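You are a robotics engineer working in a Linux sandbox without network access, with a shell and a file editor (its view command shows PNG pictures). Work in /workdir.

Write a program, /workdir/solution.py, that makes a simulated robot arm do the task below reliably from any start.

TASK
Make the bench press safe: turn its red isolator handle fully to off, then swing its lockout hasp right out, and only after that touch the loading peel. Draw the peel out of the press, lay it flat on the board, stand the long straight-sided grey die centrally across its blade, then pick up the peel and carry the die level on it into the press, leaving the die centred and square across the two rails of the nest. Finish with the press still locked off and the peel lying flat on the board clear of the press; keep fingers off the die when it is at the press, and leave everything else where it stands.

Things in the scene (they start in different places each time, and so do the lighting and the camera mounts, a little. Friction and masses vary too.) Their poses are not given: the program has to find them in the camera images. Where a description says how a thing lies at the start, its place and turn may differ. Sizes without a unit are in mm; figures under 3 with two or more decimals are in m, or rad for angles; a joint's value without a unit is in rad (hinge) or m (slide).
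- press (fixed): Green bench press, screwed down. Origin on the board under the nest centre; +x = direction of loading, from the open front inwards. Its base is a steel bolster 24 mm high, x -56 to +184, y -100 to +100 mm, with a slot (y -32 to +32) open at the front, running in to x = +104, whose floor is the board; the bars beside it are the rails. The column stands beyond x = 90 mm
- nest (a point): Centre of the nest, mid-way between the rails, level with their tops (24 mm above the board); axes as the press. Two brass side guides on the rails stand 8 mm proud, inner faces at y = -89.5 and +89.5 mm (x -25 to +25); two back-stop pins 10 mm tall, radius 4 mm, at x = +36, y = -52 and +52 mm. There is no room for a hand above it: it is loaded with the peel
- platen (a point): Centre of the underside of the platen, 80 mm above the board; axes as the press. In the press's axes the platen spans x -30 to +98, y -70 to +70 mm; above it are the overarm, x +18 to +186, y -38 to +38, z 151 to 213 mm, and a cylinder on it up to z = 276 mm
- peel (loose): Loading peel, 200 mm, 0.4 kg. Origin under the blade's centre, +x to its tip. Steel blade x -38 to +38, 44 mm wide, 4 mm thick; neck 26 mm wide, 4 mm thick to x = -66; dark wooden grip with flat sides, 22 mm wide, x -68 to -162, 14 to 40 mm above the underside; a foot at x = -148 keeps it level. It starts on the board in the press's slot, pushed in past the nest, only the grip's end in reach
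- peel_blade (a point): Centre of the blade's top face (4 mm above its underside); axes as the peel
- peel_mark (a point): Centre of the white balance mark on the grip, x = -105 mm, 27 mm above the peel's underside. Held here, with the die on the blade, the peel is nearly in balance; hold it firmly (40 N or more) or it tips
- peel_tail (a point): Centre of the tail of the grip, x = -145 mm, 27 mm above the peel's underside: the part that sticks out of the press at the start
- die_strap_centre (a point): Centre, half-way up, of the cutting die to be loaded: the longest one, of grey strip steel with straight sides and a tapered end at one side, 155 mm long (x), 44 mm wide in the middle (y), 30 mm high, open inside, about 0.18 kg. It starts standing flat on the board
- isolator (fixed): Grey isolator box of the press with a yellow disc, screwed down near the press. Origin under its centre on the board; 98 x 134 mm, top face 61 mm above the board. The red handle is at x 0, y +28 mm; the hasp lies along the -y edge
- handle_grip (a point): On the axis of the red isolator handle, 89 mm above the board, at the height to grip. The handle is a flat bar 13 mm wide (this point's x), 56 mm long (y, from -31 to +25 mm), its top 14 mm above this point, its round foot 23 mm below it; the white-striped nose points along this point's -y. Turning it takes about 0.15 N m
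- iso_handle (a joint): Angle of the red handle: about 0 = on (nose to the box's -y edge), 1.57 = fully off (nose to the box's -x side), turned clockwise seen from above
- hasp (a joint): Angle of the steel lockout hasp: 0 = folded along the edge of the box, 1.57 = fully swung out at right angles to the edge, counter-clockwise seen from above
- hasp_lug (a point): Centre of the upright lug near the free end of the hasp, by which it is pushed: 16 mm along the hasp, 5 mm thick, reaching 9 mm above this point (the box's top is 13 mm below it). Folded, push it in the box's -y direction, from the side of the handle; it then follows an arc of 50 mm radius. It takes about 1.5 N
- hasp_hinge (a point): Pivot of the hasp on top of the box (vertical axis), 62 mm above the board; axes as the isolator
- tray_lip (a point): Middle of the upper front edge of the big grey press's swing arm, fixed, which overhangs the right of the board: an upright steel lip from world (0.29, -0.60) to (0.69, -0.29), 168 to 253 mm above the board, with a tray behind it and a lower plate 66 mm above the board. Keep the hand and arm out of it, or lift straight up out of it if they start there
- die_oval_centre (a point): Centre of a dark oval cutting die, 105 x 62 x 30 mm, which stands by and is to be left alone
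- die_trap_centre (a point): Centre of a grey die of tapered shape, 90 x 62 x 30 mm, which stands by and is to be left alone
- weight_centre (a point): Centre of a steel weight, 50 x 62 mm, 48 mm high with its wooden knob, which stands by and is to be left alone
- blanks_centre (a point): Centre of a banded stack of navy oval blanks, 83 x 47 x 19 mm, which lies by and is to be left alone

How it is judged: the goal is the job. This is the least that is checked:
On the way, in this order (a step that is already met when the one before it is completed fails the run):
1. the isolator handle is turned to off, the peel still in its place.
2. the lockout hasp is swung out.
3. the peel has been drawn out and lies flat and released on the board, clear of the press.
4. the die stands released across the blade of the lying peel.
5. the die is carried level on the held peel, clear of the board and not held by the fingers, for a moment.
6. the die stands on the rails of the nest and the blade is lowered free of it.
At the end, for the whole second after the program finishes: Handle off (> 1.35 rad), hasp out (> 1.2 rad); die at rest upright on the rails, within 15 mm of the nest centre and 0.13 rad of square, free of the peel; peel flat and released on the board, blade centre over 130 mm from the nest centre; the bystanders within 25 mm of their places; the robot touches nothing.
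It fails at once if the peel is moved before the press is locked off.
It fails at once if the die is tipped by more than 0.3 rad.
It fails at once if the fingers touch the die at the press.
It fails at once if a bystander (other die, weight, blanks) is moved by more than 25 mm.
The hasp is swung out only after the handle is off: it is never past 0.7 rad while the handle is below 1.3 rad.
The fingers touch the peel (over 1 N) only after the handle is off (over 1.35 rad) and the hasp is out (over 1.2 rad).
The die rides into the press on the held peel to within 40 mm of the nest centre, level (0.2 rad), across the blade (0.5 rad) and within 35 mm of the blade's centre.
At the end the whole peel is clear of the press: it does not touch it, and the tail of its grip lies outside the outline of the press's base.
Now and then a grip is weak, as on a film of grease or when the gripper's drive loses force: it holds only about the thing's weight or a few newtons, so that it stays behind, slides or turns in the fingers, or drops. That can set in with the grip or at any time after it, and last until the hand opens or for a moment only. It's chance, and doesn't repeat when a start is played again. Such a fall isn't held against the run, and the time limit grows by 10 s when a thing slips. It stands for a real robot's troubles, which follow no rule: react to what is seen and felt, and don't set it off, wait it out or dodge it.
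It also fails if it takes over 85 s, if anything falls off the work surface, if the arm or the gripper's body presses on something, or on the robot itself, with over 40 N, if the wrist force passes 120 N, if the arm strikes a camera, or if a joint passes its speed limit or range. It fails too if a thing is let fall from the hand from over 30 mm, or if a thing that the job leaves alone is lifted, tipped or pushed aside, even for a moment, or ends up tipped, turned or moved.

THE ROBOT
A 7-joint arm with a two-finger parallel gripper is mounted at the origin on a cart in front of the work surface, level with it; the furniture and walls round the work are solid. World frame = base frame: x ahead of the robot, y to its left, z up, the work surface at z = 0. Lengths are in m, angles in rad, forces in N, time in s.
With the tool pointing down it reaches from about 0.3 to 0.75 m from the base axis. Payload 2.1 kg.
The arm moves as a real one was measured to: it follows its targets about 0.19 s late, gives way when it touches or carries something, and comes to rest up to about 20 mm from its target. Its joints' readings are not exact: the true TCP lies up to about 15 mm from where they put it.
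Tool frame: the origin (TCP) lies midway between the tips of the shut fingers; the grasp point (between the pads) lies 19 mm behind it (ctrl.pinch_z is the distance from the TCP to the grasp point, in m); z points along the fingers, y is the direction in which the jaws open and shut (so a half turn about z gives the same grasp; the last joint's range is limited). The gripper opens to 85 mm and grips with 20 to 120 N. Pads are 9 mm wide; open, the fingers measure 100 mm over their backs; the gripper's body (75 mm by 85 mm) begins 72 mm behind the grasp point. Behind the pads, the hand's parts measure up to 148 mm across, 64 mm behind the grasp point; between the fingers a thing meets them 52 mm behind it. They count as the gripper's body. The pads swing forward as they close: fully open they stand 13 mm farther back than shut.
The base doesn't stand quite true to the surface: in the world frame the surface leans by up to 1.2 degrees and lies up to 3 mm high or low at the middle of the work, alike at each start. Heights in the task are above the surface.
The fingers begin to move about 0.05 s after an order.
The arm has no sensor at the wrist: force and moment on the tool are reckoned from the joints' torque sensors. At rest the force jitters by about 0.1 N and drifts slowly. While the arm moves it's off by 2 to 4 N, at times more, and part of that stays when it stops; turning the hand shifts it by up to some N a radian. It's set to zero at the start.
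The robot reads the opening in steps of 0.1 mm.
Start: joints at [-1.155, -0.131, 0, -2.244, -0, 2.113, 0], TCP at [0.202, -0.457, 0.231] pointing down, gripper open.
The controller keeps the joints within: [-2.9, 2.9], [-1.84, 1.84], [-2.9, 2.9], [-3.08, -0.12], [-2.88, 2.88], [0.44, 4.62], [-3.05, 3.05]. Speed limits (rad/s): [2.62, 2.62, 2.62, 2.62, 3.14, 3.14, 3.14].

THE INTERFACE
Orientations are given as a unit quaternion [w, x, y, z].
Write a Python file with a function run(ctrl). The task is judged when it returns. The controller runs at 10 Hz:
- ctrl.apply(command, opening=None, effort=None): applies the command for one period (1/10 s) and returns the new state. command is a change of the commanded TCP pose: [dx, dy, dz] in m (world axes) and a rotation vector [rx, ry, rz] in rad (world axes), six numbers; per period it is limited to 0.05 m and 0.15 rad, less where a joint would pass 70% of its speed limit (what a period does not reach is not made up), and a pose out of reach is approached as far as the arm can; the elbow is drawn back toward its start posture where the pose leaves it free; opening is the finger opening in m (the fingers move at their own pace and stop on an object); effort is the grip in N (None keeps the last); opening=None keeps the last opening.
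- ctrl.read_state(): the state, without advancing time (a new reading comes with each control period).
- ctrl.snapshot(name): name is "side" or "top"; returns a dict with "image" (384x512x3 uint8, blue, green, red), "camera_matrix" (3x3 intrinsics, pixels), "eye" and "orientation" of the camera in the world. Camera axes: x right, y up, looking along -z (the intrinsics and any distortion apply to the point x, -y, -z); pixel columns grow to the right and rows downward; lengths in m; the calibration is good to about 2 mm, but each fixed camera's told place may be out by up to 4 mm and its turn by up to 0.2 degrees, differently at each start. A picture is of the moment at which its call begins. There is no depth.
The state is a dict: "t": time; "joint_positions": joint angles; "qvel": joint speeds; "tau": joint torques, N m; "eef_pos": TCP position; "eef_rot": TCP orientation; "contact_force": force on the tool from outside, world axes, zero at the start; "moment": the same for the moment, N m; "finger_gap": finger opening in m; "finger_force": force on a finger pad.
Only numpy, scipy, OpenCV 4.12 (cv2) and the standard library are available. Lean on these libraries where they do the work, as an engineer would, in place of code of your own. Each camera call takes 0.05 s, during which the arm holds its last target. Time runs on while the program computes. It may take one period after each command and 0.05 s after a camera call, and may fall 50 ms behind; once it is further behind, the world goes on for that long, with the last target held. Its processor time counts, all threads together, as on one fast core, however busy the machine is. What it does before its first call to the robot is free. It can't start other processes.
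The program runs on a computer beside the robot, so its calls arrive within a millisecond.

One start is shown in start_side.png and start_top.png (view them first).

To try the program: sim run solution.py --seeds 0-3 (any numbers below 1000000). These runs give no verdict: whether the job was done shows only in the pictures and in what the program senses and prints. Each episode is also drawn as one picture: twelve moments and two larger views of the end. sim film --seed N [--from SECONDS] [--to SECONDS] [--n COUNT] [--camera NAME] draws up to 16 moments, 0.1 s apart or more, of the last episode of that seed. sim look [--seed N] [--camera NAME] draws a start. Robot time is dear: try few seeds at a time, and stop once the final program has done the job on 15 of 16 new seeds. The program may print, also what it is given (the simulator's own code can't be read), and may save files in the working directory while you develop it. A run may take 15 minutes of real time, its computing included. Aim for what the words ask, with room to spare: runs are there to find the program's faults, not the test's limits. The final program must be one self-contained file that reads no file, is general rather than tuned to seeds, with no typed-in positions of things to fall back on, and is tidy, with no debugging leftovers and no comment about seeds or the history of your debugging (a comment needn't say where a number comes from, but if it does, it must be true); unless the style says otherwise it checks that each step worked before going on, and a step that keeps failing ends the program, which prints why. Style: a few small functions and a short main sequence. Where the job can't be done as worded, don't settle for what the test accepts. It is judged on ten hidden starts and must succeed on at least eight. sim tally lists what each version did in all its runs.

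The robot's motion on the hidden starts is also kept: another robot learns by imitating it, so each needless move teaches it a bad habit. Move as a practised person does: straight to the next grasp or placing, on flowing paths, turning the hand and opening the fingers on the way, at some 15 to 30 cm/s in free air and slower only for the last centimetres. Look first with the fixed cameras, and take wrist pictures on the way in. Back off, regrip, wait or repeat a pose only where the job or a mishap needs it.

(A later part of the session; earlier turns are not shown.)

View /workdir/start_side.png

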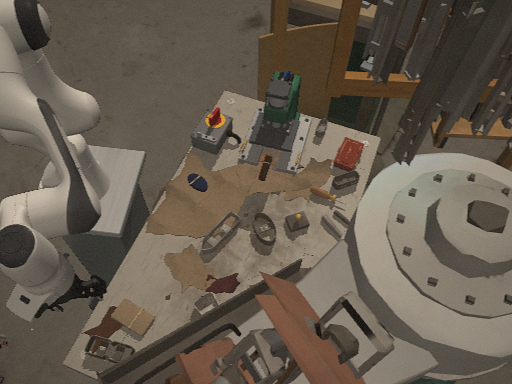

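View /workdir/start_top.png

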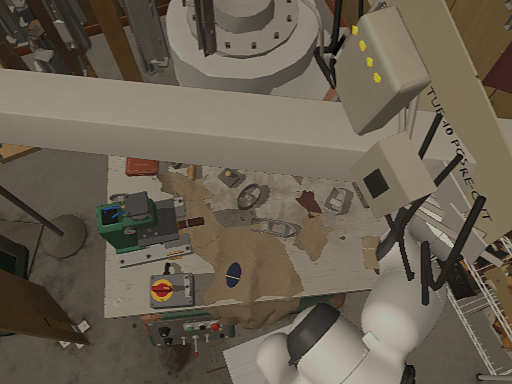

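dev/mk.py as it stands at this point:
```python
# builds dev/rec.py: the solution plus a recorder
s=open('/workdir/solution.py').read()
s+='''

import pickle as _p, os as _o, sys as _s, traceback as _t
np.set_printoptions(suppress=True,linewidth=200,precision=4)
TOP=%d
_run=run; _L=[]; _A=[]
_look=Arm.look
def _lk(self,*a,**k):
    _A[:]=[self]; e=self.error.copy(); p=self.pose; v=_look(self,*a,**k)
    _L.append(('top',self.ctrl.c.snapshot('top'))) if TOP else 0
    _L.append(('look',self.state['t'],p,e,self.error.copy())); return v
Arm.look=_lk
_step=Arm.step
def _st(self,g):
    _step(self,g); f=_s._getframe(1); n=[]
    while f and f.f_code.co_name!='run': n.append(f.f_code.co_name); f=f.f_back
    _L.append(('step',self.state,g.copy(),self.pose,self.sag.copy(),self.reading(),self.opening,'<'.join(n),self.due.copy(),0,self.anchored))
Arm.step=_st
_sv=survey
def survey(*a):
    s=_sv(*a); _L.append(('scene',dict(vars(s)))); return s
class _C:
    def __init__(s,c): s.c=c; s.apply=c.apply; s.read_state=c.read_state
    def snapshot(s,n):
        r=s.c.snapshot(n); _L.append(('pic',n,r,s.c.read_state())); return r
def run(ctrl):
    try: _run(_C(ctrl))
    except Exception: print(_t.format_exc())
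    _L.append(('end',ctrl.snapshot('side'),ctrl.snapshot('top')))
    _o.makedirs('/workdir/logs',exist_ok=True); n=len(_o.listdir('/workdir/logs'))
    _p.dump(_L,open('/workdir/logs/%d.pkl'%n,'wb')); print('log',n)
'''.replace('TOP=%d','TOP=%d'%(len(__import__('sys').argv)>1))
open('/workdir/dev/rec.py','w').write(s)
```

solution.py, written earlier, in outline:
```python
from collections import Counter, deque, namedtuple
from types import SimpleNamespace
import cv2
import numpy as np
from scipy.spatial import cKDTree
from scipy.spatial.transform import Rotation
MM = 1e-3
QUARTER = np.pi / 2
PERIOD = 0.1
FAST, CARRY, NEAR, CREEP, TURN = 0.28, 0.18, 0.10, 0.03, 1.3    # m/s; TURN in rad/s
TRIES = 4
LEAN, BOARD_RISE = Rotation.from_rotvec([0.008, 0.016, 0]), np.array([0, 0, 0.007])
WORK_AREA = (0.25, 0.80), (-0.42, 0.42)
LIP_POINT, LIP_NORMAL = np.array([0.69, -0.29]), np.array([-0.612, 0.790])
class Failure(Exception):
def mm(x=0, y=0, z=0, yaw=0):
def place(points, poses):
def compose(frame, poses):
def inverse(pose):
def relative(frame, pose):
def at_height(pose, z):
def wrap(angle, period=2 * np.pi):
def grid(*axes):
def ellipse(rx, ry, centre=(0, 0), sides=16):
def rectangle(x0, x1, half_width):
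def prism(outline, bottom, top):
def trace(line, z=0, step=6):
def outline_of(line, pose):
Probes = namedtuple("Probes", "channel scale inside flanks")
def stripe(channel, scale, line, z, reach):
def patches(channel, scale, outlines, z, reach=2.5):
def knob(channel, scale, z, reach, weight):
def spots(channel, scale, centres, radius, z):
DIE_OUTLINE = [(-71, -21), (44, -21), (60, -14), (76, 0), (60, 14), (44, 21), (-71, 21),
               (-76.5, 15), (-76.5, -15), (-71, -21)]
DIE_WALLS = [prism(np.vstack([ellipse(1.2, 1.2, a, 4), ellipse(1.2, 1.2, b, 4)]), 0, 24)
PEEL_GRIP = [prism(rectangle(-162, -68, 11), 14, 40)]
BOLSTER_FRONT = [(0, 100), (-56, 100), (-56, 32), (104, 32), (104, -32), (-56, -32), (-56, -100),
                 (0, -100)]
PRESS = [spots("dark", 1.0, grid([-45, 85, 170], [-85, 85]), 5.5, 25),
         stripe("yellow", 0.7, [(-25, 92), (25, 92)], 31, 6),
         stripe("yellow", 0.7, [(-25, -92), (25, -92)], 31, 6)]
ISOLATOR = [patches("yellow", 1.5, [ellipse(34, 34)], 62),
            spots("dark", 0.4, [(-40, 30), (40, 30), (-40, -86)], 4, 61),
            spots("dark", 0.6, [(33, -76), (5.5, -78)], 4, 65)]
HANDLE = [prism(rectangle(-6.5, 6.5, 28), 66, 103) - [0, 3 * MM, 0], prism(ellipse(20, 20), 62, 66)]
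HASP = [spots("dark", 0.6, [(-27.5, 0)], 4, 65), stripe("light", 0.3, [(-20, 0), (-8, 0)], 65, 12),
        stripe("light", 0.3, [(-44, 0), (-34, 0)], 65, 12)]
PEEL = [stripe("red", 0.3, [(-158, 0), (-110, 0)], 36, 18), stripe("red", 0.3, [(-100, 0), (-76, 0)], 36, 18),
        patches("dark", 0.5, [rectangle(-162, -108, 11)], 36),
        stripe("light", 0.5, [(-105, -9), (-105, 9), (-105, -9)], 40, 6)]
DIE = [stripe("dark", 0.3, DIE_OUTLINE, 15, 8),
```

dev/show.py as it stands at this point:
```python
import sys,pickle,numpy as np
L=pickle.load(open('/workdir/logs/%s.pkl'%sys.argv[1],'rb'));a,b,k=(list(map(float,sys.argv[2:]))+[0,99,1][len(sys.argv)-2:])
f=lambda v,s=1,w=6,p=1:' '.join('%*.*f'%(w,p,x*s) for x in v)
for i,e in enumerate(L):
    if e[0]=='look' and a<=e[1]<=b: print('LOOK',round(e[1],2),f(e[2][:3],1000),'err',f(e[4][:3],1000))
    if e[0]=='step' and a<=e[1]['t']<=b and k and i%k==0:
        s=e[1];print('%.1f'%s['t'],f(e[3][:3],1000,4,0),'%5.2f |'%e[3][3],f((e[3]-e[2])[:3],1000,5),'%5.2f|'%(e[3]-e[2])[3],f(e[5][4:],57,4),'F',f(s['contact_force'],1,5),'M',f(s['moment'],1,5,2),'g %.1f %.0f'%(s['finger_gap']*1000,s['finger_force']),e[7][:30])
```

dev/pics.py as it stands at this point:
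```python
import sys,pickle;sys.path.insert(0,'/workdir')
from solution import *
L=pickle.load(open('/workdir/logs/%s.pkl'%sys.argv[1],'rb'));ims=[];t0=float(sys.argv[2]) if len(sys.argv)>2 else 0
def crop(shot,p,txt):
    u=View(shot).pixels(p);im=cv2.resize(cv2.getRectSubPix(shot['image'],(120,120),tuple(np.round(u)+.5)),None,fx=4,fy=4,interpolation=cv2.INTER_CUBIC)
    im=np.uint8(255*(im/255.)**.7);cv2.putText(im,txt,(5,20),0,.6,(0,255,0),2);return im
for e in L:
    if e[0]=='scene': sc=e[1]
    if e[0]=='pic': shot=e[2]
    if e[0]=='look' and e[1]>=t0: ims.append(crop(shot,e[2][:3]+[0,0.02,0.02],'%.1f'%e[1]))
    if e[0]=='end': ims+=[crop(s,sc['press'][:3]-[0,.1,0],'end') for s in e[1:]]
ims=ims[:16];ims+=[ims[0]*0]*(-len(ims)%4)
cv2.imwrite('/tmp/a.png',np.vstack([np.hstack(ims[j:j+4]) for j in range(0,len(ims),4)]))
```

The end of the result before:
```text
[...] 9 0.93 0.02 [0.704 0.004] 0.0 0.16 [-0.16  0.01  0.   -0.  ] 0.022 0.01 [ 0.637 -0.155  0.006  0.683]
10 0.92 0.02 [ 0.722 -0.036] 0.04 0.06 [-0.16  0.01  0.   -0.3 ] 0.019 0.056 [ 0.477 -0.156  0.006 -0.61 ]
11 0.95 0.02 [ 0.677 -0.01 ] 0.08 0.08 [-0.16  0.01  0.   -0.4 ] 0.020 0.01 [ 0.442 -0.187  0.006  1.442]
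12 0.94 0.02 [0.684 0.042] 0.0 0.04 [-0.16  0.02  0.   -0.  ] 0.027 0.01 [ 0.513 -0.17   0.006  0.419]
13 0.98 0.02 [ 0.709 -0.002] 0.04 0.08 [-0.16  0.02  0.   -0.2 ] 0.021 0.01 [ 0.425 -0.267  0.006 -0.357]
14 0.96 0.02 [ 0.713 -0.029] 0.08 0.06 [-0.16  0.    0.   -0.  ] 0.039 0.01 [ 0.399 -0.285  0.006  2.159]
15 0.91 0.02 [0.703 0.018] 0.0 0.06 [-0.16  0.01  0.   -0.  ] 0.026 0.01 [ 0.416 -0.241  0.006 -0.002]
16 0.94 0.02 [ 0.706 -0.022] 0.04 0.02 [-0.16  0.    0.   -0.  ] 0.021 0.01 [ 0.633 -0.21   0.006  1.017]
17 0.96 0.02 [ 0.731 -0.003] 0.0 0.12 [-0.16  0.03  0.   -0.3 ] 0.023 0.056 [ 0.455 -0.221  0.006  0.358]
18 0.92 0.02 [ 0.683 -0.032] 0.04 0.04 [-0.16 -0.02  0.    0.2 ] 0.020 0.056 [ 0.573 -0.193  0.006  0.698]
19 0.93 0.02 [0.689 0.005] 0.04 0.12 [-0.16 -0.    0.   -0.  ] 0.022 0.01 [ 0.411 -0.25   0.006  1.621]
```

```bash
cd /workdir; python3 dev/mk.py top; sim run dev/rec.py --seeds 2-3; python3 dev/show.py 3 13 99 2 | cut -c1-175; cat > dev/pics.py <<'E'
import sys,pickle;sys.path.insert(0,'/workdir')
from solution import *
ims=[];t0=float(sys.argv[2]) if len(sys.argv)>2 else 0
def crop(shot,p,txt):
    u=View(shot).pixels(p);im=cv2.resize(cv2.getRectSubPix(shot['image'],(130,130),tuple(np.round(u)+.5)),None,fx=3,fy=3,interpolation=cv2.INTER_CUBIC)
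    im=np.uint8(255*(im/255.)**.7);cv2.putText(im,txt,(5,20),0,.6,(0,255,0),2);return im
for n in sys.argv[1].split(','):
  L=pickle.load(open('/workdir/logs/%s.pkl'%n,'rb'));top=None
  for e in L:
    if e[0]=='scene': sc=e[1]
    if e[0]=='pic': shot=e[2]
    if e[0]=='top': top=e[1]
    if e[0]=='look' and e[1]>=t0:
        ims.append(crop(shot,e[2][:3]+[0,0.05,0.02],'%.1f'%e[1]))
        if top: ims.append(crop(top,e[2][:3]+[0,0.08,0.02],'%.1f'%e[1]))
    if e[0]=='end': ims+=[crop(s,sc['press'][:3]-[0,.1,0],'end '+n) for s in e[1:]]
ims=ims[-25:];ims+=[ims[0]*0]*(-len(ims)%5)
cv2.imwrite('/tmp/a.png',np.vstack([np.hstack(ims[j:j+5]) for j in range(0,len(ims),5)]))
E
python3 dev/pics.py 2,3 27
```

View /tmp/a.png

```text
seed 2: ran (42.63 s, 0.92 s of it while the program computed)
  peaks (forces smoothed over 0.04 s; joint_speed as a share of its limit): {'wrist_N': 15.08, 'joint_speed': 0.49}
  printed:
      turn [ 0.0006 -0.0016  0.0671  1.4797] [-0.0008  0.0017  0.0672 -0.0445]
    turn_handle True 9.725 [-0.0031  0.0003 -0.0061  0.    ] 1.5707963267948966 0.1
    swing_hasp True 15.025 [-0.0039  0.0022 -0.0061  0.    ] 1.5707963267948966 1.46
      landed True [-0.0007 -0.0025  0.0031  0.0038]
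      peel 0.537616 [-0.0017  0.0015  0.      0.0338]
    draw_peel True 21.625 [-0.0037  0.0039 -0.0061  0.    ] 1.5707963267948966 1.46
      peel 0.77695996 [ 0.0046 -0.0007  0.     -0.0319]
      landed True [ 0.0009 -0.0005 -0.0021  0.0008]
      peel 0.7915456 [-0.0008 -0.0004  0.      0.    ]
      die 0.48427564 [0.0015 0.     0.     0.0019]
    stand_die True 29.825 [-0.0037  0.0022 -0.0061  0.    ] 1.5707963267948966 1.46
      peel 0.8015862 [ 0.0016 -0.0026  0.     -0.0431]
      die 0.23926036 [-0.0009 -0.0079  0.      0.13  ]
      peel 0.80968606 [ 0.0002  0.0005  0.     -0.0188]
      landed True [ 0.002  -0.0003  0.0005  0.0016]
      peel 0.7305191 [ 0.0041  0.0002  0.     -0.0169]
      die 0.10782579 [-0.0032 -0.0136  0.      0.0069]
    load_die None 41.125 [-0.0037  0.0043 -0.0061  0.    ] 1.5707963267948966 1.46
    log 3
seed 3: ran (39.53 s, 0.93 s of it while the program computed)
  peaks (forces smoothed over 0.04 s; joint_speed as a share of its limit): {'wrist_N': 12.76, 'joint_speed': 0.52}
  printed:
      turn [ 0.0023 -0.0019  0.0669  1.477 ] [-0.0005  0.0013  0.067  -0.0475]
    turn_handle True 9.6333 [-0.0018 -0.0082 -0.006   0.    ] 1.5707963267948966 0.02
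    swing_hasp True 14.7333 [-0.0037 -0.0062 -0.006   0.    ] 1.5707963267948966 1.5
      landed True [0.0012 0.0029 0.0069 0.0043]
      peel 0.57716286 [0.0074 0.0117 0.     0.0319]
    draw_peel True 19.7333 [-0.0042 -0.0023 -0.006   0.    ] 1.5707963267948966 1.5
      peel 0.70599973 [-0.0024 -0.0035  0.     -0.0094]
      landed True [ 0.0026  0.0007  0.0001 -0.0062]
      peel 0.7018823 [ 0.0002 -0.0033  0.     -0.0281]
      die 0.27122632 [-0.0019  0.001   0.     -0.015 ]
    stand_die True 27.0333 [-0.0042 -0.0044 -0.006   0.    ] 1.5707963267948966 1.5
      peel 0.703649 [ 0.0013  0.0011  0.     -0.015 ]
      die 0.2283033 [ 0.0025 -0.0102  0.      0.1181]
      peel 0.77326256 [ 0.0011  0.001   0.     -0.0112]
      landed True [ 0.0026  0.0028 -0.0001  0.0024]
      peel 0.7100323 [0.0056 0.0086 0.     0.0244]
      die 0.15023972 [ 0.0056 -0.0153  0.      0.1481]
    load_die None 38.0333 [-0.0042 -0.0025 -0.006   0.    ] 1.5707963267948966 1.5
    log 2
seed 2 drawn, picture: /workdir/pics/film_25_2.png
seed 3 drawn, picture: /workdir/pics/film_25_3.png
2 run
13.0  356  154   71  1.05 | -14.7   8.5   0.8 -0.28|  0.9 -0.0 F  -2.9   4.1  -1.0 M  0.18  0.35  0.11 g -0.0 1 move<swing_hasp
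13.2  363  149   70  1.24 |  -7.6   2.7   0.5 -0.10|  0.9 -0.1 F  -5.4   1.8   0.7 M -0.35  0.45  0.07 g -0.0 1 move<swing_hasp
13.4  368  148   70  1.32 |  -2.6   1.9  -0.2 -0.01|  0.6 -0.1 F  -5.6  -0.1   0.3 M -0.14  0.34 -0.09 g -0.0 1 move<swing_hasp
13.6  371  148   70  1.34 |  -0.4   1.6 -26.8  0.00|  0.4 -0.3 F  -4.2   2.3  -1.5 M  0.02  0.26  0.06 g -0.0 1 move<rise<swing_hasp
13.8  371  147   77  1.34 |  -0.1   1.4 -33.3  0.01| -0.1  0.0 F  -1.6   0.7  -3.0 M  0.06  0.32  0.01 g -0.0 0 move<rise<swing_hasp
14.0  374  148   99  1.35 |   3.1   1.9 -11.3  0.01|  0.1 -0.1 F  -3.2   0.9  -0.7 M -0.01 -0.01 -0.02 g 0.0 0 move<rise<swing_hasp
14.2  378  147  112  1.34 | -46.8   9.6   3.7 -0.01|  0.6 -0.8 F  -3.3   2.4  -1.2 M -0.08  0.14  0.11 g 20.9 0 move<swing_hasp
14.4  399  143  113  1.34 | -80.7  13.8   5.6 -0.03|  0.1 -1.2 F  -4.4   1.6  -0.9 M -0.05  0.15  0.03 g 46.0 0 move<swing_hasp
14.6  448  137  109  1.35 | -86.2  15.6   3.2 -0.03| -0.1 -1.5 F  -2.8   2.2   0.6 M -0.07  0.02  0.07 g 46.0 0 move<swing_hasp
14.8  504  126  103  1.37 | -56.8   8.2  -2.4 -0.03| -0.4 -0.9 F  -2.9   0.2   0.1 M -0.02 -0.13 -0.07 g 46.0 0 move<swing_hasp
15.0  547  114   99  1.39 | -14.1  -3.1  -6.0 -0.01| -0.9 -0.1 F  -3.7   0.9  -0.7 M -0.07 -0.21 -0.00 g 46.0 0 move<swing_hasp
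LOOK 15.03  546.9  114.3   99.0 err   -3.9    2.2   -6.1
15.2  563  113  101  1.39 |   1.7  -4.5   5.9 -0.00| -1.1  0.3 F  -2.8   1.3  -0.3 M -0.07 -0.16  0.04 g 46.0 0 move<descend<pick_up<draw_peel
15.4  563  117  102  1.40 |   1.9  -0.6  26.0  0.00| -0.8  0.4 F  -0.8   0.9   1.3 M -0.06 -0.08  0.03 g 46.0 0 move<descend<pick_up<draw_peel
15.6  558  119   92  1.40 |  -2.7   1.9  36.4  0.00| -0.5  1.2 F  -2.0   1.6   1.6 M -0.07 -0.11  0.07 g 46.0 0 move<descend<pick_up<draw_peel
15.8  557  118   70  1.40 |  -4.4   0.4  34.0  0.00| -0.3  1.2 F  -2.4   3.0   1.5 M -0.16 -0.16  0.18 g 46.0 0 move<descend<pick_up<draw_peel
16.0  557  117   47  1.40 |  -3.5  -0.7  30.4  0.00| -0.2  0.8 F  -2.6   1.6   2.0 M -0.14 -0.20  0.07 g 46.0 0 move<descend<pick_up<draw_peel
16.2  559  117   28  1.40 |  -2.1  -0.3  21.0  0.00| -0.1  0.5 F  -1.6  -0.2   1.2 M -0.03 -0.10 -0.04 g 46.0 0 move<descend<pick_up<draw_peel
16.4  560  117   14  1.40 |  -1.3   0.1   7.1  0.00| -0.1  0.3 F  -1.3   2.1   0.4 M -0.12 -0.05  0.14 g 46.0 0 move<descend<pick_up<draw_peel
16.6  560  118   10  1.40 |  -0.9   0.3   3.1  0.00|  0.1  0.2 F  -2.6   1.9   1.4 M -0.13 -0.13  0.08 g 40.0 0 grip<pick_up<draw_peel
16.8  562  118   11  1.40 |   0.6   0.3   3.8 -0.00|  0.3 -0.0 F  -4.0   0.3   0.7 M -0.10 -0.09 -0.04 g 19.7 69 grip<pick_up<draw_peel
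17.0  562  118   11  1.39 |   0.6   0.3 -10.0 -0.00|  0.4  0.0 F  -3.5  -0.1   1.8 M -0.25  0.06  0.02 g 19.7 69 move<<genexpr><carry<lay_peel_
17.2  561  117   11  1.39 |   2.8  33.6  -9.9 -0.01|  0.5  0.1 F  -2.2   2.1  -2.6 M -0.01 -0.16  0.01 g 19.7 69 move<<genexpr><carry<lay_peel_
17.4  557  105   12  1.40 |   1.9  55.7  -8.7 -0.02|  0.6  0.3 F  -1.2   4.0  -5.7 M -0.16  0.14  0.21 g 19.7 69 move<<genexpr><carry<lay_peel_
17.6  555   75   14  1.40 |   2.7  58.9  -6.5 -0.02|  0.6  0.5 F  -1.1   2.9  -4.5 M -0.28  0.04  0.17 g 19.7 69 move<<genexpr><carry<lay_peel_
17.8  554   36   16  1.41 |   4.1  54.0  -4.3 -0.02|  0.6  0.6 F  -1.0   2.9  -4.1 M -0.37 -0.02  0.22 g 19.7 69 move<<genexpr><carry<lay_peel_
18.0  551    3   18  1.42 |   1.9  21.0  -2.4 -0.01|  0.4  0.4 F  -1.6   0.9  -3.4 M -0.41 -0.05  0.11 g 19.7 69 move<<genexpr><carry<lay_peel_
18.2  550  -15   19  1.43 |   1.3  11.7 -13.1 -0.00|  0.3  0.3 F  -1.3   2.8  -3.0 M -0.49 -0.10  0.26 g 19.7 69 move<<genexpr><carry<lay_peel_
18.4  549  -19   24  1.44 |   2.9  25.3 -31.5  0.00|  0.1 -0.0 F  -3.0   2.5  -5.4 M -0.26  0.05  0.12 g 19.7 69 move<<genexpr><carry<lay_peel_
18.6  551  -26   41  1.44 |  18.3  35.2 -25.9  0.03|  0.0 -0.9 F  -2.4   2.4  -5.9 M -0.16  0.07  0.08 g 19.7 69 move<<genexpr><carry<lay_peel_
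18.8  545  -46   64  1.42 |  36.9  31.5  -2.9  0.07|  0.1 -1.0 F  -0.9   2.4  -4.5 M -0.28  0.02  0.13 g 19.7 69 move<<genexpr><carry<lay_peel_
19.0  524  -68   73  1.39 |  28.6  17.2   5.9  0.06|  0.0 -0.5 F  -1.2   1.5  -4.2 M -0.34  0.05  0.10 g 19.7 69 move<<genexpr><carry<lay_peel_
19.2  497  -81   68  1.36 |   1.8   4.7   0.9  0.03|  0.3  0.9 F  -0.8   1.6  -3.3 M -0.42  0.13  0.19 g 19.7 69 move<<genexpr><carry<lay_peel_
19.4  489  -84   63  1.35 |  -6.3   1.4  15.6  0.02|  0.4  0.9 F  -0.8   1.2  -4.1 M -0.33  0.08  0.11 g 19.7 69 move<descend<touch_down<put_do
19.6  494  -85   59  1.35 |  -1.6   0.8  30.4  0.02|  0.1  0.1 F  -3.8   1.7  -2.1 M -0.33 -0.20  0.04 g 19.7 69 move<descend<touch_down<put_do
19.8  496  -85   42  1.35 |   1.0   0.5  22.8  0.02| -0.2 -0.2 F  -1.4   1.8  -2.6 M -0.30 -0.10  0.09 g 19.7 69 move<descend<touch_down<put_do
20.0  495  -86   22  1.35 |  -0.7  -0.2   3.2  0.01| -0.4  0.2 F  -1.9   1.3  -3.7 M -0.28 -0.06  0.05 g 19.7 69 move<descend<touch_down<put_do
20.2  495  -86   18  1.34 |  -0.2  -0.8   4.4  0.01| -0.4  0.2 F  -3.7   1.9  -1.9 M  0.20 -0.03  0.12 g 19.2 72 move<touch_down<put_down<lay_p
20.4  496  -86   18  1.34 |   0.9  -1.0  10.2  0.01| -0.3  0.0 F  -3.6   1.3  -2.6 M  0.07 -0.03  0.07 g 19.2 72 move<touch_down<put_down<lay_p
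20.6  497  -86   17  1.34 |   1.6  -1.0  14.6  0.01| -0.2 -0.1 F  -3.5   1.1  -1.7 M  0.12 -0.01  0.10 g 19.2 72 move<touch_down<put_down<lay_p
20.8  498  -87   14  1.34 |   2.2  -1.3  11.1  0.00| -0.2 -0.3 F  -4.5   0.7   4.5 M  0.47  0.06  0.17 g 19.2 72 move<touch_down<put_down<lay_p
21.0  499  -87   14  1.34 |   1.1   0.1  -0.1 -0.00| -0.1 -0.5 F  -2.5   3.1   0.2 M -0.14 -0.01  0.15 g 40.2 0 release<let_go<put_down<lay_pe
21.2  502  -87   17  1.33 |   4.5  -0.6 -30.8 -0.00| -0.1 -0.9 F  -4.2   1.8  -1.1 M -0.08 -0.03  0.04 g 44.0 0 move<rise<let_go<put_down<lay_
21.4  502  -86   32  1.33 |   4.1   0.3 -33.4 -0.01|  0.1 -0.8 F  -1.1   2.4  -2.3 M -0.07  0.16  0.14 g 44.0 0 move<rise<let_go<put_down<lay_
21.6  500  -85   59  1.33 |   2.4   2.1  -6.5 -0.01|  0.5 -0.8 F  -1.3   0.9  -0.5 M -0.04  0.12  0.02 g 44.0 0 move<rise<let_go<put_down<lay_
LOOK 21.62  500.2  -84.6   58.5 err   -3.7    3.9   -6.1
21.8  500  -82   72  1.33 |  -6.0   5.2   7.3  0.12|  0.7 -0.9 F  -1.4   0.7  -1.2 M -0.01  0.19  0.03 g 49.9 0 move<pick_up<stand_die
22.0  498  -83   70  1.28 | -22.8   6.2   4.6  0.32|  0.6 -0.6 F  -2.0   0.1   0.5 M -0.05  0.06 -0.02 g 68.0 0 move<pick_up<stand_die
22.2  508  -85   65  1.12 | -28.7   5.3  -0.2  0.41|  0.4 -0.5 F  -2.7   1.9   0.0 M -0.09  0.00  0.01 g 68.0 0 move<pick_up<stand_die
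22.4  527  -89   62  0.88 | -25.1   2.4  -2.8  0.43|  0.2 -0.8 F  -3.6   1.0  -1.2 M -0.01 -0.01 -0.11 g 68.0 0 move<pick_up<stand_die
22.6  544  -93   62  0.63 | -24.0   0.6  -3.0  0.43| -0.3 -0.5 F  -2.6   1.9   1.0 M -0.14 -0.09 -0.10 g 68.0 0 move<pick_up<stand_die
22.8  559  -95   63  0.38 | -24.9  -0.1  -1.5  0.44| -0.8 -0.3 F  -1.7   1.6  -0.5 M  0.02 -0.02 -0.10 g 68.0 0 move<pick_up<stand_die
23.0  573  -96   65  0.13 | -26.2  -0.2  -0.4  0.44| -1.0 -0.1 F  -1.4   1.4   0.1 M  0.01 -0.03 -0.09 g 68.0 0 move<pick_up<stand_die
23.2  588  -97   65 -0.13 | -27.0   0.7  -0.0  0.43| -0.8 -0.0 F  -2.0   1.0  -0.4 M  0.03 -0.08 -0.20 g 68.0 0 move<pick_up<stand_die
23.4  603  -98   65 -0.38 | -19.5   0.7  -0.2  0.30| -0.6  0.1 F  -1.4  -0.5   1.0 M  0.01 -0.03 -0.08 g 68.0 0 move<pick_up<stand_die
23.6  616  -98   65 -0.58 |  -6.6   0.2  -0.3  0.10| -0.5  0.2 F  -0.9   1.1  -1.0 M  0.06 -0.14 -0.14 g 68.0 0 move<pick_up<stand_die
LOOK 23.62  616.2  -98.3   64.7 err   -5.6    5.4   -6.1
23.8  620  -97   65 -0.67 |  -2.5   1.6   9.9  0.02| -0.5  0.2 F  -1.4  -0.6   1.9 M -0.03  0.01 -0.06 g 68.0 0 move<descend<pick_up<stand_die
24.0  621  -97   62 -0.69 |  -1.8   1.3  26.6 -0.00| -0.6  0.4 F  -0.2   1.6   1.9 M -0.09  0.03 -0.08 g 68.0 0 move<descend<pick_up<stand_die
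24.2  617  -98   49 -0.69 |  -5.4   0.7  32.9 -0.00| -0.5  1.2 F   2.4   0.7   2.9 M -0.12  0.22  0.08 g 68.0 0 move<descend<pick_up<stand_die
24.4  618  -99   27 -0.69 |  -4.5  -0.2  21.4 -0.01| -0.3  1.1 F   0.2   0.3   2.1 M -0.08  0.06 -0.00 g 68.0 0 move<descend<pick_up<stand_die
24.6  620  -99   10 -0.69 |  -3.0  -0.1   3.9 -0.01| -0.2  0.8 F   0.6  -1.0   1.6 M -0.03  0.09  0.08 g 68.0 0 move<descend<pick_up<stand_die
24.8  622  -98    6 -0.69 |  -1.0   0.7   0.2 -0.01|  0.1  0.4 F  -1.3  -1.1   0.9 M  0.00 -0.04 -0.03 g 62.1 0 grip<pick_up<stand_die
25.0  625  -98    9 -0.69 |   2.3   1.0   2.8 -0.01|  0.4 -0.0 F   0.1  -0.7  -2.5 M  0.14 -0.26 -0.02 g 41.6 62 grip<pick_up<stand_die
25.2  625  -96    8 -0.70 |   2.1   2.5 -26.9 -0.01|  0.7 -0.1 F   0.0  -0.4  -3.3 M  0.13 -0.11  0.05 g 41.6 62 move<<genexpr><carry<stand_die
25.4  628  -97   15 -0.69 |   4.2   2.2 -50.0 -0.01|  0.7 -0.5 F  -0.7   1.4  -4.2 M  0.02 -0.13 -0.12 g 41.6 62 move<<genexpr><carry<stand_die
25.6  629  -98   44 -0.68 |   6.0   1.0 -20.4  0.00|  0.4 -0.9 F  -0.2   0.0  -3.3 M  0.11 -0.11 -0.01 g 41.6 62 move<<genexpr><carry<stand_die
25.8  628  -98   70 -0.68 |  17.9 -20.6   5.1 -0.07|  0.4 -1.0 F   1.4  -0.3  -1.1 M  0.07 -0.04  0.06 g 41.6 62 move<<genexpr><carry<stand_die
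26.0  616  -91   66 -0.66 |  33.9 -56.2   1.2 -0.18|  0.3  0.0 F   2.9  -1.6  -1.4 M -0.08  0.07  0.21 g 41.6 63 move<<genexpr><carry<stand_die
26.2  597  -62   60 -0.59 |  41.5 -70.4  -4.5 -0.25|  0.5  1.3 F   0.5  -2.3  -2.9 M  0.04 -0.12  0.12 g 41.6 62 move<<genexpr><carry<stand_die
26.4  574  -16   63 -0.45 |  45.6 -67.5  -1.7 -0.25|  0.5  1.1 F   1.3  -2.0  -2.0 M  0.16 -0.05  0.16 g 41.6 62 move<<genexpr><carry<stand_die
26.6  547   29   66 -0.32 |  18.8 -23.1   1.3 -0.11|  0.3  0.7 F   0.2  -1.0  -1.3 M  0.24  0.02  0.08 g 41.6 62 move<<genexpr><carry<stand_die
LOOK 26.73  535.6   43.2   65.8 err   -4.4    4.3   -6.1
27.0  525   51   62 -0.21 |  -3.7  -2.9  15.4  0.01| -0.0  0.1 F   0.8   0.2  -1.9 M  0.03  0.06  0.08 g 41.6 62 move<descend<touch_down<put_do
27.2  527   50   58 -0.21 |  -1.8  -5.6  29.0  0.02| -0.0 -0.4 F   0.3   0.8   0.0 M -0.11  0.02 -0.03 g 41.6 62 move<descend<touch_down<put_do
27.4  529   50   42 -0.21 |  -1.1  -6.2  21.1  0.03|  0.1 -0.4 F  -0.2  -0.6   0.4 M -0.09  0.03  0.01 g 41.6 62 move<descend<touch_down<put_do
27.6  527   51   23 -0.21 |  -2.8  -5.0   2.5  0.02|  0.2  0.1 F   0.3   0.8  -0.2 M -0.17  0.07 -0.01 g 41.6 62 move<descend<touch_down<put_do
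27.8  527   54   18 -0.22 |  -2.4  -2.5   3.0  0.01|  0.1  0.2 F  -0.4  -0.1  -1.2 M -0.01  0.00 -0.00 g 41.6 62 move<touch_down<put_down<stand
28.0  530   55   20 -0.23 |   0.5  -0.5  10.2  0.01|  0.1 -0.1 F   0.1   1.0  -2.3 M  0.10 -0.04 -0.01 g 41.6 63 move<touch_down<put_down<stand
28.2  530   56   18 -0.23 |   0.2  -0.5  13.0  0.00|  0.0 -0.1 F  -0.4   0.6  -0.3 M -0.08  0.01 -0.06 g 41.6 63 move<touch_down<put_down<stand
28.4  529   55   11 -0.23 |  -0.4  -0.8   6.0  0.00| -0.0 -0.0 F   0.9   0.5   0.6 M -0.09  0.07  0.03 g 41.6 63 move<touch_down<put_down<stand
28.6  530   55   11 -0.23 |   0.7  -0.7   6.0  0.00| -0.0 -0.1 F   0.3   0.1   2.5 M -0.09  0.35  0.07 g 41.6 63 move<touch_down<put_down<stand
28.8  530   55   11 -0.23 |   0.7  -0.8   5.9  0.00| -0.1 -0.1 F   0.6  -0.2   3.6 M -0.15  0.37  0.08 g 41.6 63 move<touch_down<put_down<stand
29.0  530   55   10 -0.23 |   0.7  -0.7   5.9  0.00| -0.1 -0.1 F   0.2  -0.2   4.9 M -0.14  0.49  0.05 g 41.6 63 move<touch_down<put_down<stand
29.2  530   55    9 -0.23 |   0.1   0.2  -1.1  0.00| -0.1 -0.1 F  -0.6  -1.0   1.5 M -0.02  0.09 -0.01 g 62.5 0 release<let_go<put_down<stand_
29.4  534   55   12 -0.23 |   3.8   0.2 -34.5 -0.00| -0.1 -0.5 F  -2.0   0.7  -0.5 M  0.01 -0.04 -0.18 g 66.0 0 move<rise<let_go<put_down<stan
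29.6  535   55   26 -0.23 |   4.8  -0.1 -39.0 -0.00| -0.2 -0.7 F  -0.9  -0.6  -3.2 M  0.22 -0.09 -0.05 g 66.0 0 move<rise<let_go<put_down<stan
29.8  534   55   55 -0.23 |   3.5  -0.7  -9.7 -0.00| -0.3 -0.7 F   0.2   0.2  -1.9 M  0.22 -0.02  0.01 g 66.0 0 move<rise<let_go<put_down<stan
LOOK 29.82  533.7   54.6   55.3 err   -3.7    2.2   -6.1
30.0  534   52   72 -0.23 |   5.4   5.4   6.7 -0.13| -0.4 -0.8 F  -0.7  -0.4  -0.7 M  0.16 -0.04 -0.03 g 60.0 0 move<pick_up<load_die
30.2  528   51   69 -0.19 |   4.5  21.2   3.5 -0.35| -0.4 -0.3 F  -0.1   1.2   0.7 M -0.01  0.04 -0.02 g 46.0 0 move<pick_up<load_die
30.4  524   42   65 -0.02 |   4.0  29.5  -0.4 -0.44| -0.5  0.3 F   0.6   2.8   0.5 M -0.01  0.05  0.03 g 46.0 0 move<pick_up<load_die
30.6  522   21   63  0.23 |   6.8  25.1  -2.1 -0.45| -0.4  0.6 F  -1.3   2.5   0.5 M -0.09 -0.04 -0.07 g 46.0 0 move<pick_up<load_die
30.8  519    0   62  0.49 |   8.6  21.6  -3.4 -0.45| -0.2  0.8 F  -0.1   2.0   0.2 M -0.10  0.01  0.07 g 46.0 0 move<pick_up<load_die
31.0  515  -13   62  0.76 |   8.3  24.8  -3.0 -0.45|  0.1  1.0 F  -0.9   3.2  -0.6 M -0.10  0.02  0.13 g 46.0 0 move<pick_up<load_die
31.2  510  -27   64  1.02 |   5.7  19.7  -1.2 -0.31|  0.3  0.8 F  -0.5   2.6  -0.5 M -0.10  0.05  0.15 g 46.0 0 move<pick_up<load_die
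31.4  506  -41   65  1.23 |   1.7   6.0  -0.1 -0.11|  0.3  0.6 F  -1.7   3.0   0.8 M -0.21 -0.04  0.19 g 46.0 0 move<pick_up<load_die
LOOK 31.43  506.2  -40.8   64.9 err   -3.1    3.8   -6.1
31.6  505  -45   65  1.32 |   0.3   2.0   9.4 -0.01|  0.3  0.4 F  -1.4   3.4  -0.1 M -0.21  0.04  0.24 g 46.0 0 move<descend<pick_up<load_die
31.8  505  -44   63  1.34 |   0.9   2.8  27.3  0.00|  0.3  0.0 F  -1.5   2.9   0.8 M -0.14 -0.05  0.17 g 46.0 0 move<descend<pick_up<load_die
32.0  505  -44   52  1.34 |   0.7   3.2  35.8  0.00|  0.3 -0.4 F  -2.6   2.5   2.2 M -0.17 -0.17  0.09 g 46.0 0 move<descend<pick_up<load_die
32.2  504  -43   30  1.34 |  -0.6   4.0  23.0  0.00|  0.5 -0.2 F  -2.1   1.6   1.7 M -0.17 -0.15  0.06 g 46.0 0 move<descend<pick_up<load_die
32.4  502  -42   11  1.34 |  -2.3   4.5   3.9  0.00|  0.7  0.1 F  -4.0   0.9   1.2 M -0.13 -0.24 -0.06 g 46.0 0 move<descend<pick_up<load_die
32.6  502  -44    6  1.33 |  -2.7   3.0  -0.9 -0.00|  0.7  0.1 F  -3.7   0.9   1.4 M -0.12 -0.18 -0.01 g 46.0 0 move<descend<pick_up<load_die
32.8  504  -45    8  1.33 |  -0.3   1.4   0.6 -0.00|  0.6 -0.1 F  -2.9   2.2  -0.2 M -0.13 -0.05  0.08 g 40.0 0 grip<pick_up<load_die
33.0  506  -46    9  1.33 |   1.8   0.9   2.0 -0.00|  0.5 -0.4 F  -4.2   1.6  -1.7 M -0.23 -0.09  0.03 g 19.8 69 grip<pick_up<load_die
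33.2  506  -46    9  1.33 |   1.6   0.2 -16.1 -0.00|  0.4 -0.3 F  -4.3   1.5   1.2 M -0.13 -0.04 -0.00 g 19.8 69 move<<genexpr><carry<load_die
33.4  506  -46   10  1.33 |   1.7  -0.2 -32.7 -0.00|  0.4 -0.4 F  -2.9   1.8  -7.0 M -0.25 -0.08  0.03 g 19.8 69 move<<genexpr><carry<load_die
33.6  504  -45   21  1.34 |  -0.8   0.5 -22.3  0.00|  0.3  0.0 F  -2.2   0.5  -6.9 M -0.25  0.06 -0.00 g 19.8 69 move<<genexpr><carry<load_die
33.8  505  -45   37  1.34 | -14.6  -9.9  -6.2 -0.03|  0.1 -0.2 F  -2.4   1.7  -7.2 M -0.25  0.20  0.06 g 19.8 69 move<<genexpr><carry<load_die
34.0  508  -42   40  1.35 | -40.8 -28.1  -2.5 -0.08| -0.1 -0.4 F  -2.8  -0.4  -7.2 M -0.27  0.25 -0.03 g 19.8 69 move<<genexpr><carry<load_die
34.2  525  -30   42  1.38 | -24.0 -16.5  -0.9 -0.05| -0.3 -0.4 F  -3.9   0.1  -5.6 M -0.26 -0.03 -0.08 g 19.8 69 move<<genexpr><carry<load_die
34.4  544  -16   42  1.41 |  -4.4  -1.6  -0.7 -0.02| -0.2 -0.3 F  -1.9   1.2  -5.0 M -0.16 -0.20 -0.02 g 19.8 69 move<<genexpr><carry<load_die
LOOK 34.42  544.3  -15.6   42.2 err   -3.8    3.3   -6.1
34.6  549  -12   42  1.43 |  -1.1  -8.2  -0.6 -0.01| -0.2 -0.1 F  -3.9   0.6  -6.4 M -0.33 -0.10 -0.01 g 19.8 69 move<<genexpr><carry<load_die
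34.8  548  -12   42  1.43 |  -4.4 -27.2  -0.7 -0.00| -0.2  0.1 F  -3.7  -0.1  -6.2 M -0.33 -0.06 -0.04 g 19.8 69 move<<genexpr><carry<load_die
35.0  549   -2   42  1.45 |  -6.7 -37.2  -0.5  0.01| -0.1  0.1 F  -2.9  -0.9  -6.0 M -0.34 -0.05 -0.06 g 19.8 69 move<<genexpr><carry<load_die
35.2  551   20   44  1.45 |  -7.3 -34.7   0.7  0.02| -0.1  0.0 F  -1.1  -0.2  -4.9 M -0.25 -0.06 -0.04 g 19.8 69 move<<genexpr><carry<load_die
35.4  554   44   44  1.45 |  -6.5 -30.8   1.2  0.02|  0.0 -0.0 F  -2.9  -0.2  -4.9 M -0.19 -0.13 -0.11 g 19.8 69 move<<genexpr><carry<load_die
35.6  558   63   43  1.44 |  -5.7 -31.4   0.4  0.01|  0.1  0.0 F  -1.7   0.2  -5.2 M -0.23 -0.07 -0.05 g 19.8 69 move<<genexpr><carry<load_die
35.8  561   81   42  1.43 |  -3.6 -23.6  -0.5  0.00|  0.1  0.1 F  -1.3   0.4  -5.1 M -0.28 -0.07  0.01 g 19.8 69 move<<genexpr><carry<load_die
36.0  564   97   42  1.43 |  -1.0  -7.2  -0.6  0.00|  0.2  0.1 F  -3.1   1.6  -5.6 M -0.20 -0.10  0.01 g 19.8 69 move<<genexpr><carry<load_die
LOOK 36.12  564.6  102.3   42.5 err   -4.3    2.6   -6.1
36.4  565  104   43  1.43 |  -0.5   0.1   9.5  0.00|  0.1  0.1 F  -4.0   0.4  -5.8 M -0.23 -0.11 -0.05 g 19.8 69 move<<genexpr><carry<load_die
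36.6  565  104   39  1.43 |  -0.2  -0.3  15.3 -0.00|  0.1  0.4 F  -3.0   0.1  -5.0 M -0.22 -0.13 -0.05 g 19.8 69 move<<genexpr><carry<load_die
36.8  563  102   30  1.43 |  -1.9  -1.8  11.2 -0.00| -0.0  1.0 F  -1.9   1.2  -3.3 M -0.11 -0.13  0.08 g 19.8 69 move<<genexpr><carry<load_die
37.0  564  103   24  1.43 |  -0.6  -1.6   5.0 -0.00| -0.0  0.8 F  -2.4   1.4  -1.9 M -0.14 -0.26  0.06 g 19.8 69 move<<genexpr><carry<load_die
37.2  566  104   22  1.43 |   1.0  -0.5   3.3 -0.00| -0.0  0.5 F  -2.2   1.7  -3.3 M -0.12 -0.15  0.10 g 19.8 69 move<<genexpr><carry<lay_peel_
37.4  567  103   22  1.43 |   6.3  32.5   3.6 -0.00| -0.1  0.2 F  -3.0   4.0  -3.3 M -0.09 -0.12  0.18 g 19.8 69 move<<genexpr><carry<lay_peel_
37.6  567   91   19  1.42 |   9.9  53.7   0.3 -0.02| -0.4  0.1 F  -0.7   3.3  -2.7 M -0.04 -0.12  0.18 g 19.8 69 move<<genexpr><carry<lay_peel_
37.8  563   61   15  1.42 |  10.3  57.4  -4.3 -0.02| -0.8  0.2 F  -2.0   2.5  -4.6 M -0.01 -0.03  0.09 g 19.8 69 move<<genexpr><carry<lay_peel_
38.0  558   20   15  1.43 |  10.0  47.0  -3.8 -0.01| -1.0  0.2 F  -1.5   1.9  -4.8 M -0.17  0.04  0.17 g 19.8 69 move<<genexpr><carry<lay_peel_
38.2  553  -14   18  1.43 |   8.2  39.8  -1.1 -0.00| -0.6  0.1 F  -2.2   2.5  -3.5 M -0.22 -0.06  0.20 g 19.8 69 move<<genexpr><carry<lay_peel_
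38.4  548  -37   19  1.43 |   3.1  16.4   0.2 -0.00| -0.2  0.1 F  -2.6   1.2  -2.9 M -0.23 -0.14  0.11 g 19.8 69 move<<genexpr><carry<lay_peel_
38.6  545  -50   19  1.43 |   0.1   4.0   1.9  0.00| -0.0  0.1 F  -1.9   2.8  -3.5 M -0.28 -0.06  0.24 g 19.8 69 move<descend<touch_down<put_do
38.8  544  -52   18  1.44 |  -0.2   2.2   6.9  0.00| -0.0  0.0 F  -1.8   3.8  -3.4 M -0.27 -0.07  0.28 g 19.8 69 move<touch_down<put_down<lay_p
39.0  545  -52   18  1.44 |   0.3   2.2  12.1  0.00| -0.0 -0.1 F  -1.8   3.7  -3.3 M -0.24 -0.09  0.23 g 19.8 69 move<touch_down<put_down<lay_p
39.2  545  -52   15  1.44 |   0.1   2.1  14.1  0.00| -0.0 -0.2 F  -2.2   2.1  -3.1 M -0.11 -0.09  0.09 g 19.8 69 move<touch_down<put_down<lay_p
39.4  545  -52    9  1.44 |   0.1   2.0   8.5  0.00| -0.0 -0.2 F  -1.7  -0.5   0.4 M  0.11 -0.22 -0.03 g 19.8 69 move<touch_down<put_down<lay_p
39.6  545  -52    9  1.44 |   0.6   2.0   8.5  0.00| -0.0 -0.3 F  -3.2  -0.1   1.1 M  0.16  0.18 -0.03 g 19.8 69 move<touch_down<put_down<lay_p
39.8  545  -52    9  1.44 |  -0.1   0.0  -0.4 -0.00| -0.0 -0.3 F  -2.3   1.0  -0.2 M -0.08 -0.04  0.03 g 25.7 0 release<let_go<put_down<lay_pe
40.0  548  -52   12  1.44 |   2.9  -0.4 -15.8 -0.00| -0.1 -0.7 F  -3.8   0.7  -0.8 M -0.04 -0.04 -0.03 g 44.0 0 move<rise<let_go<put_down<lay_
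40.2  550  -52   22  1.44 |   5.2  -0.4 -43.1 -0.00| -0.1 -1.1 F  -2.0   0.0  -1.6 M -0.03  0.05 -0.01 g 44.0 0 move<rise<let_go<put_down<lay_
40.4  548  -51   46  1.44 |   2.8   0.4 -18.9  0.00|  0.0 -0.8 F  -2.1   1.3  -0.9 M -0.08  0.06  0.05 g 44.0 0 move<rise<let_go<put_down<lay_
LOOK 40.42  547.9  -51.4   46.1 err   -3.3    4.0   -6.1
40.6  547  -50   69  1.44 |   2.3   2.3 -13.8  0.00|  0.1 -0.8 F  -3.7   1.9   0.0 M -0.11 -0.02  0.08 g 44.0 0 move<rise<load_die
40.8  544  -50   78  1.43 |  -0.6   2.3 -42.2 -0.00|  0.2 -0.5 F  -1.4   2.2  -1.9 M -0.09  0.10  0.13 g 44.0 0 move<rise<load_die
41.0  541  -50   93  1.43 |  -4.1   2.0 -27.0 -0.00|  0.3  0.0 F  -1.3   1.0  -2.0 M -0.04  0.15  0.05 g 44.0 0 move<rise<load_die
LOOK 41.12  541.6  -50.0  105.2 err   -3.7    4.3   -6.1
```

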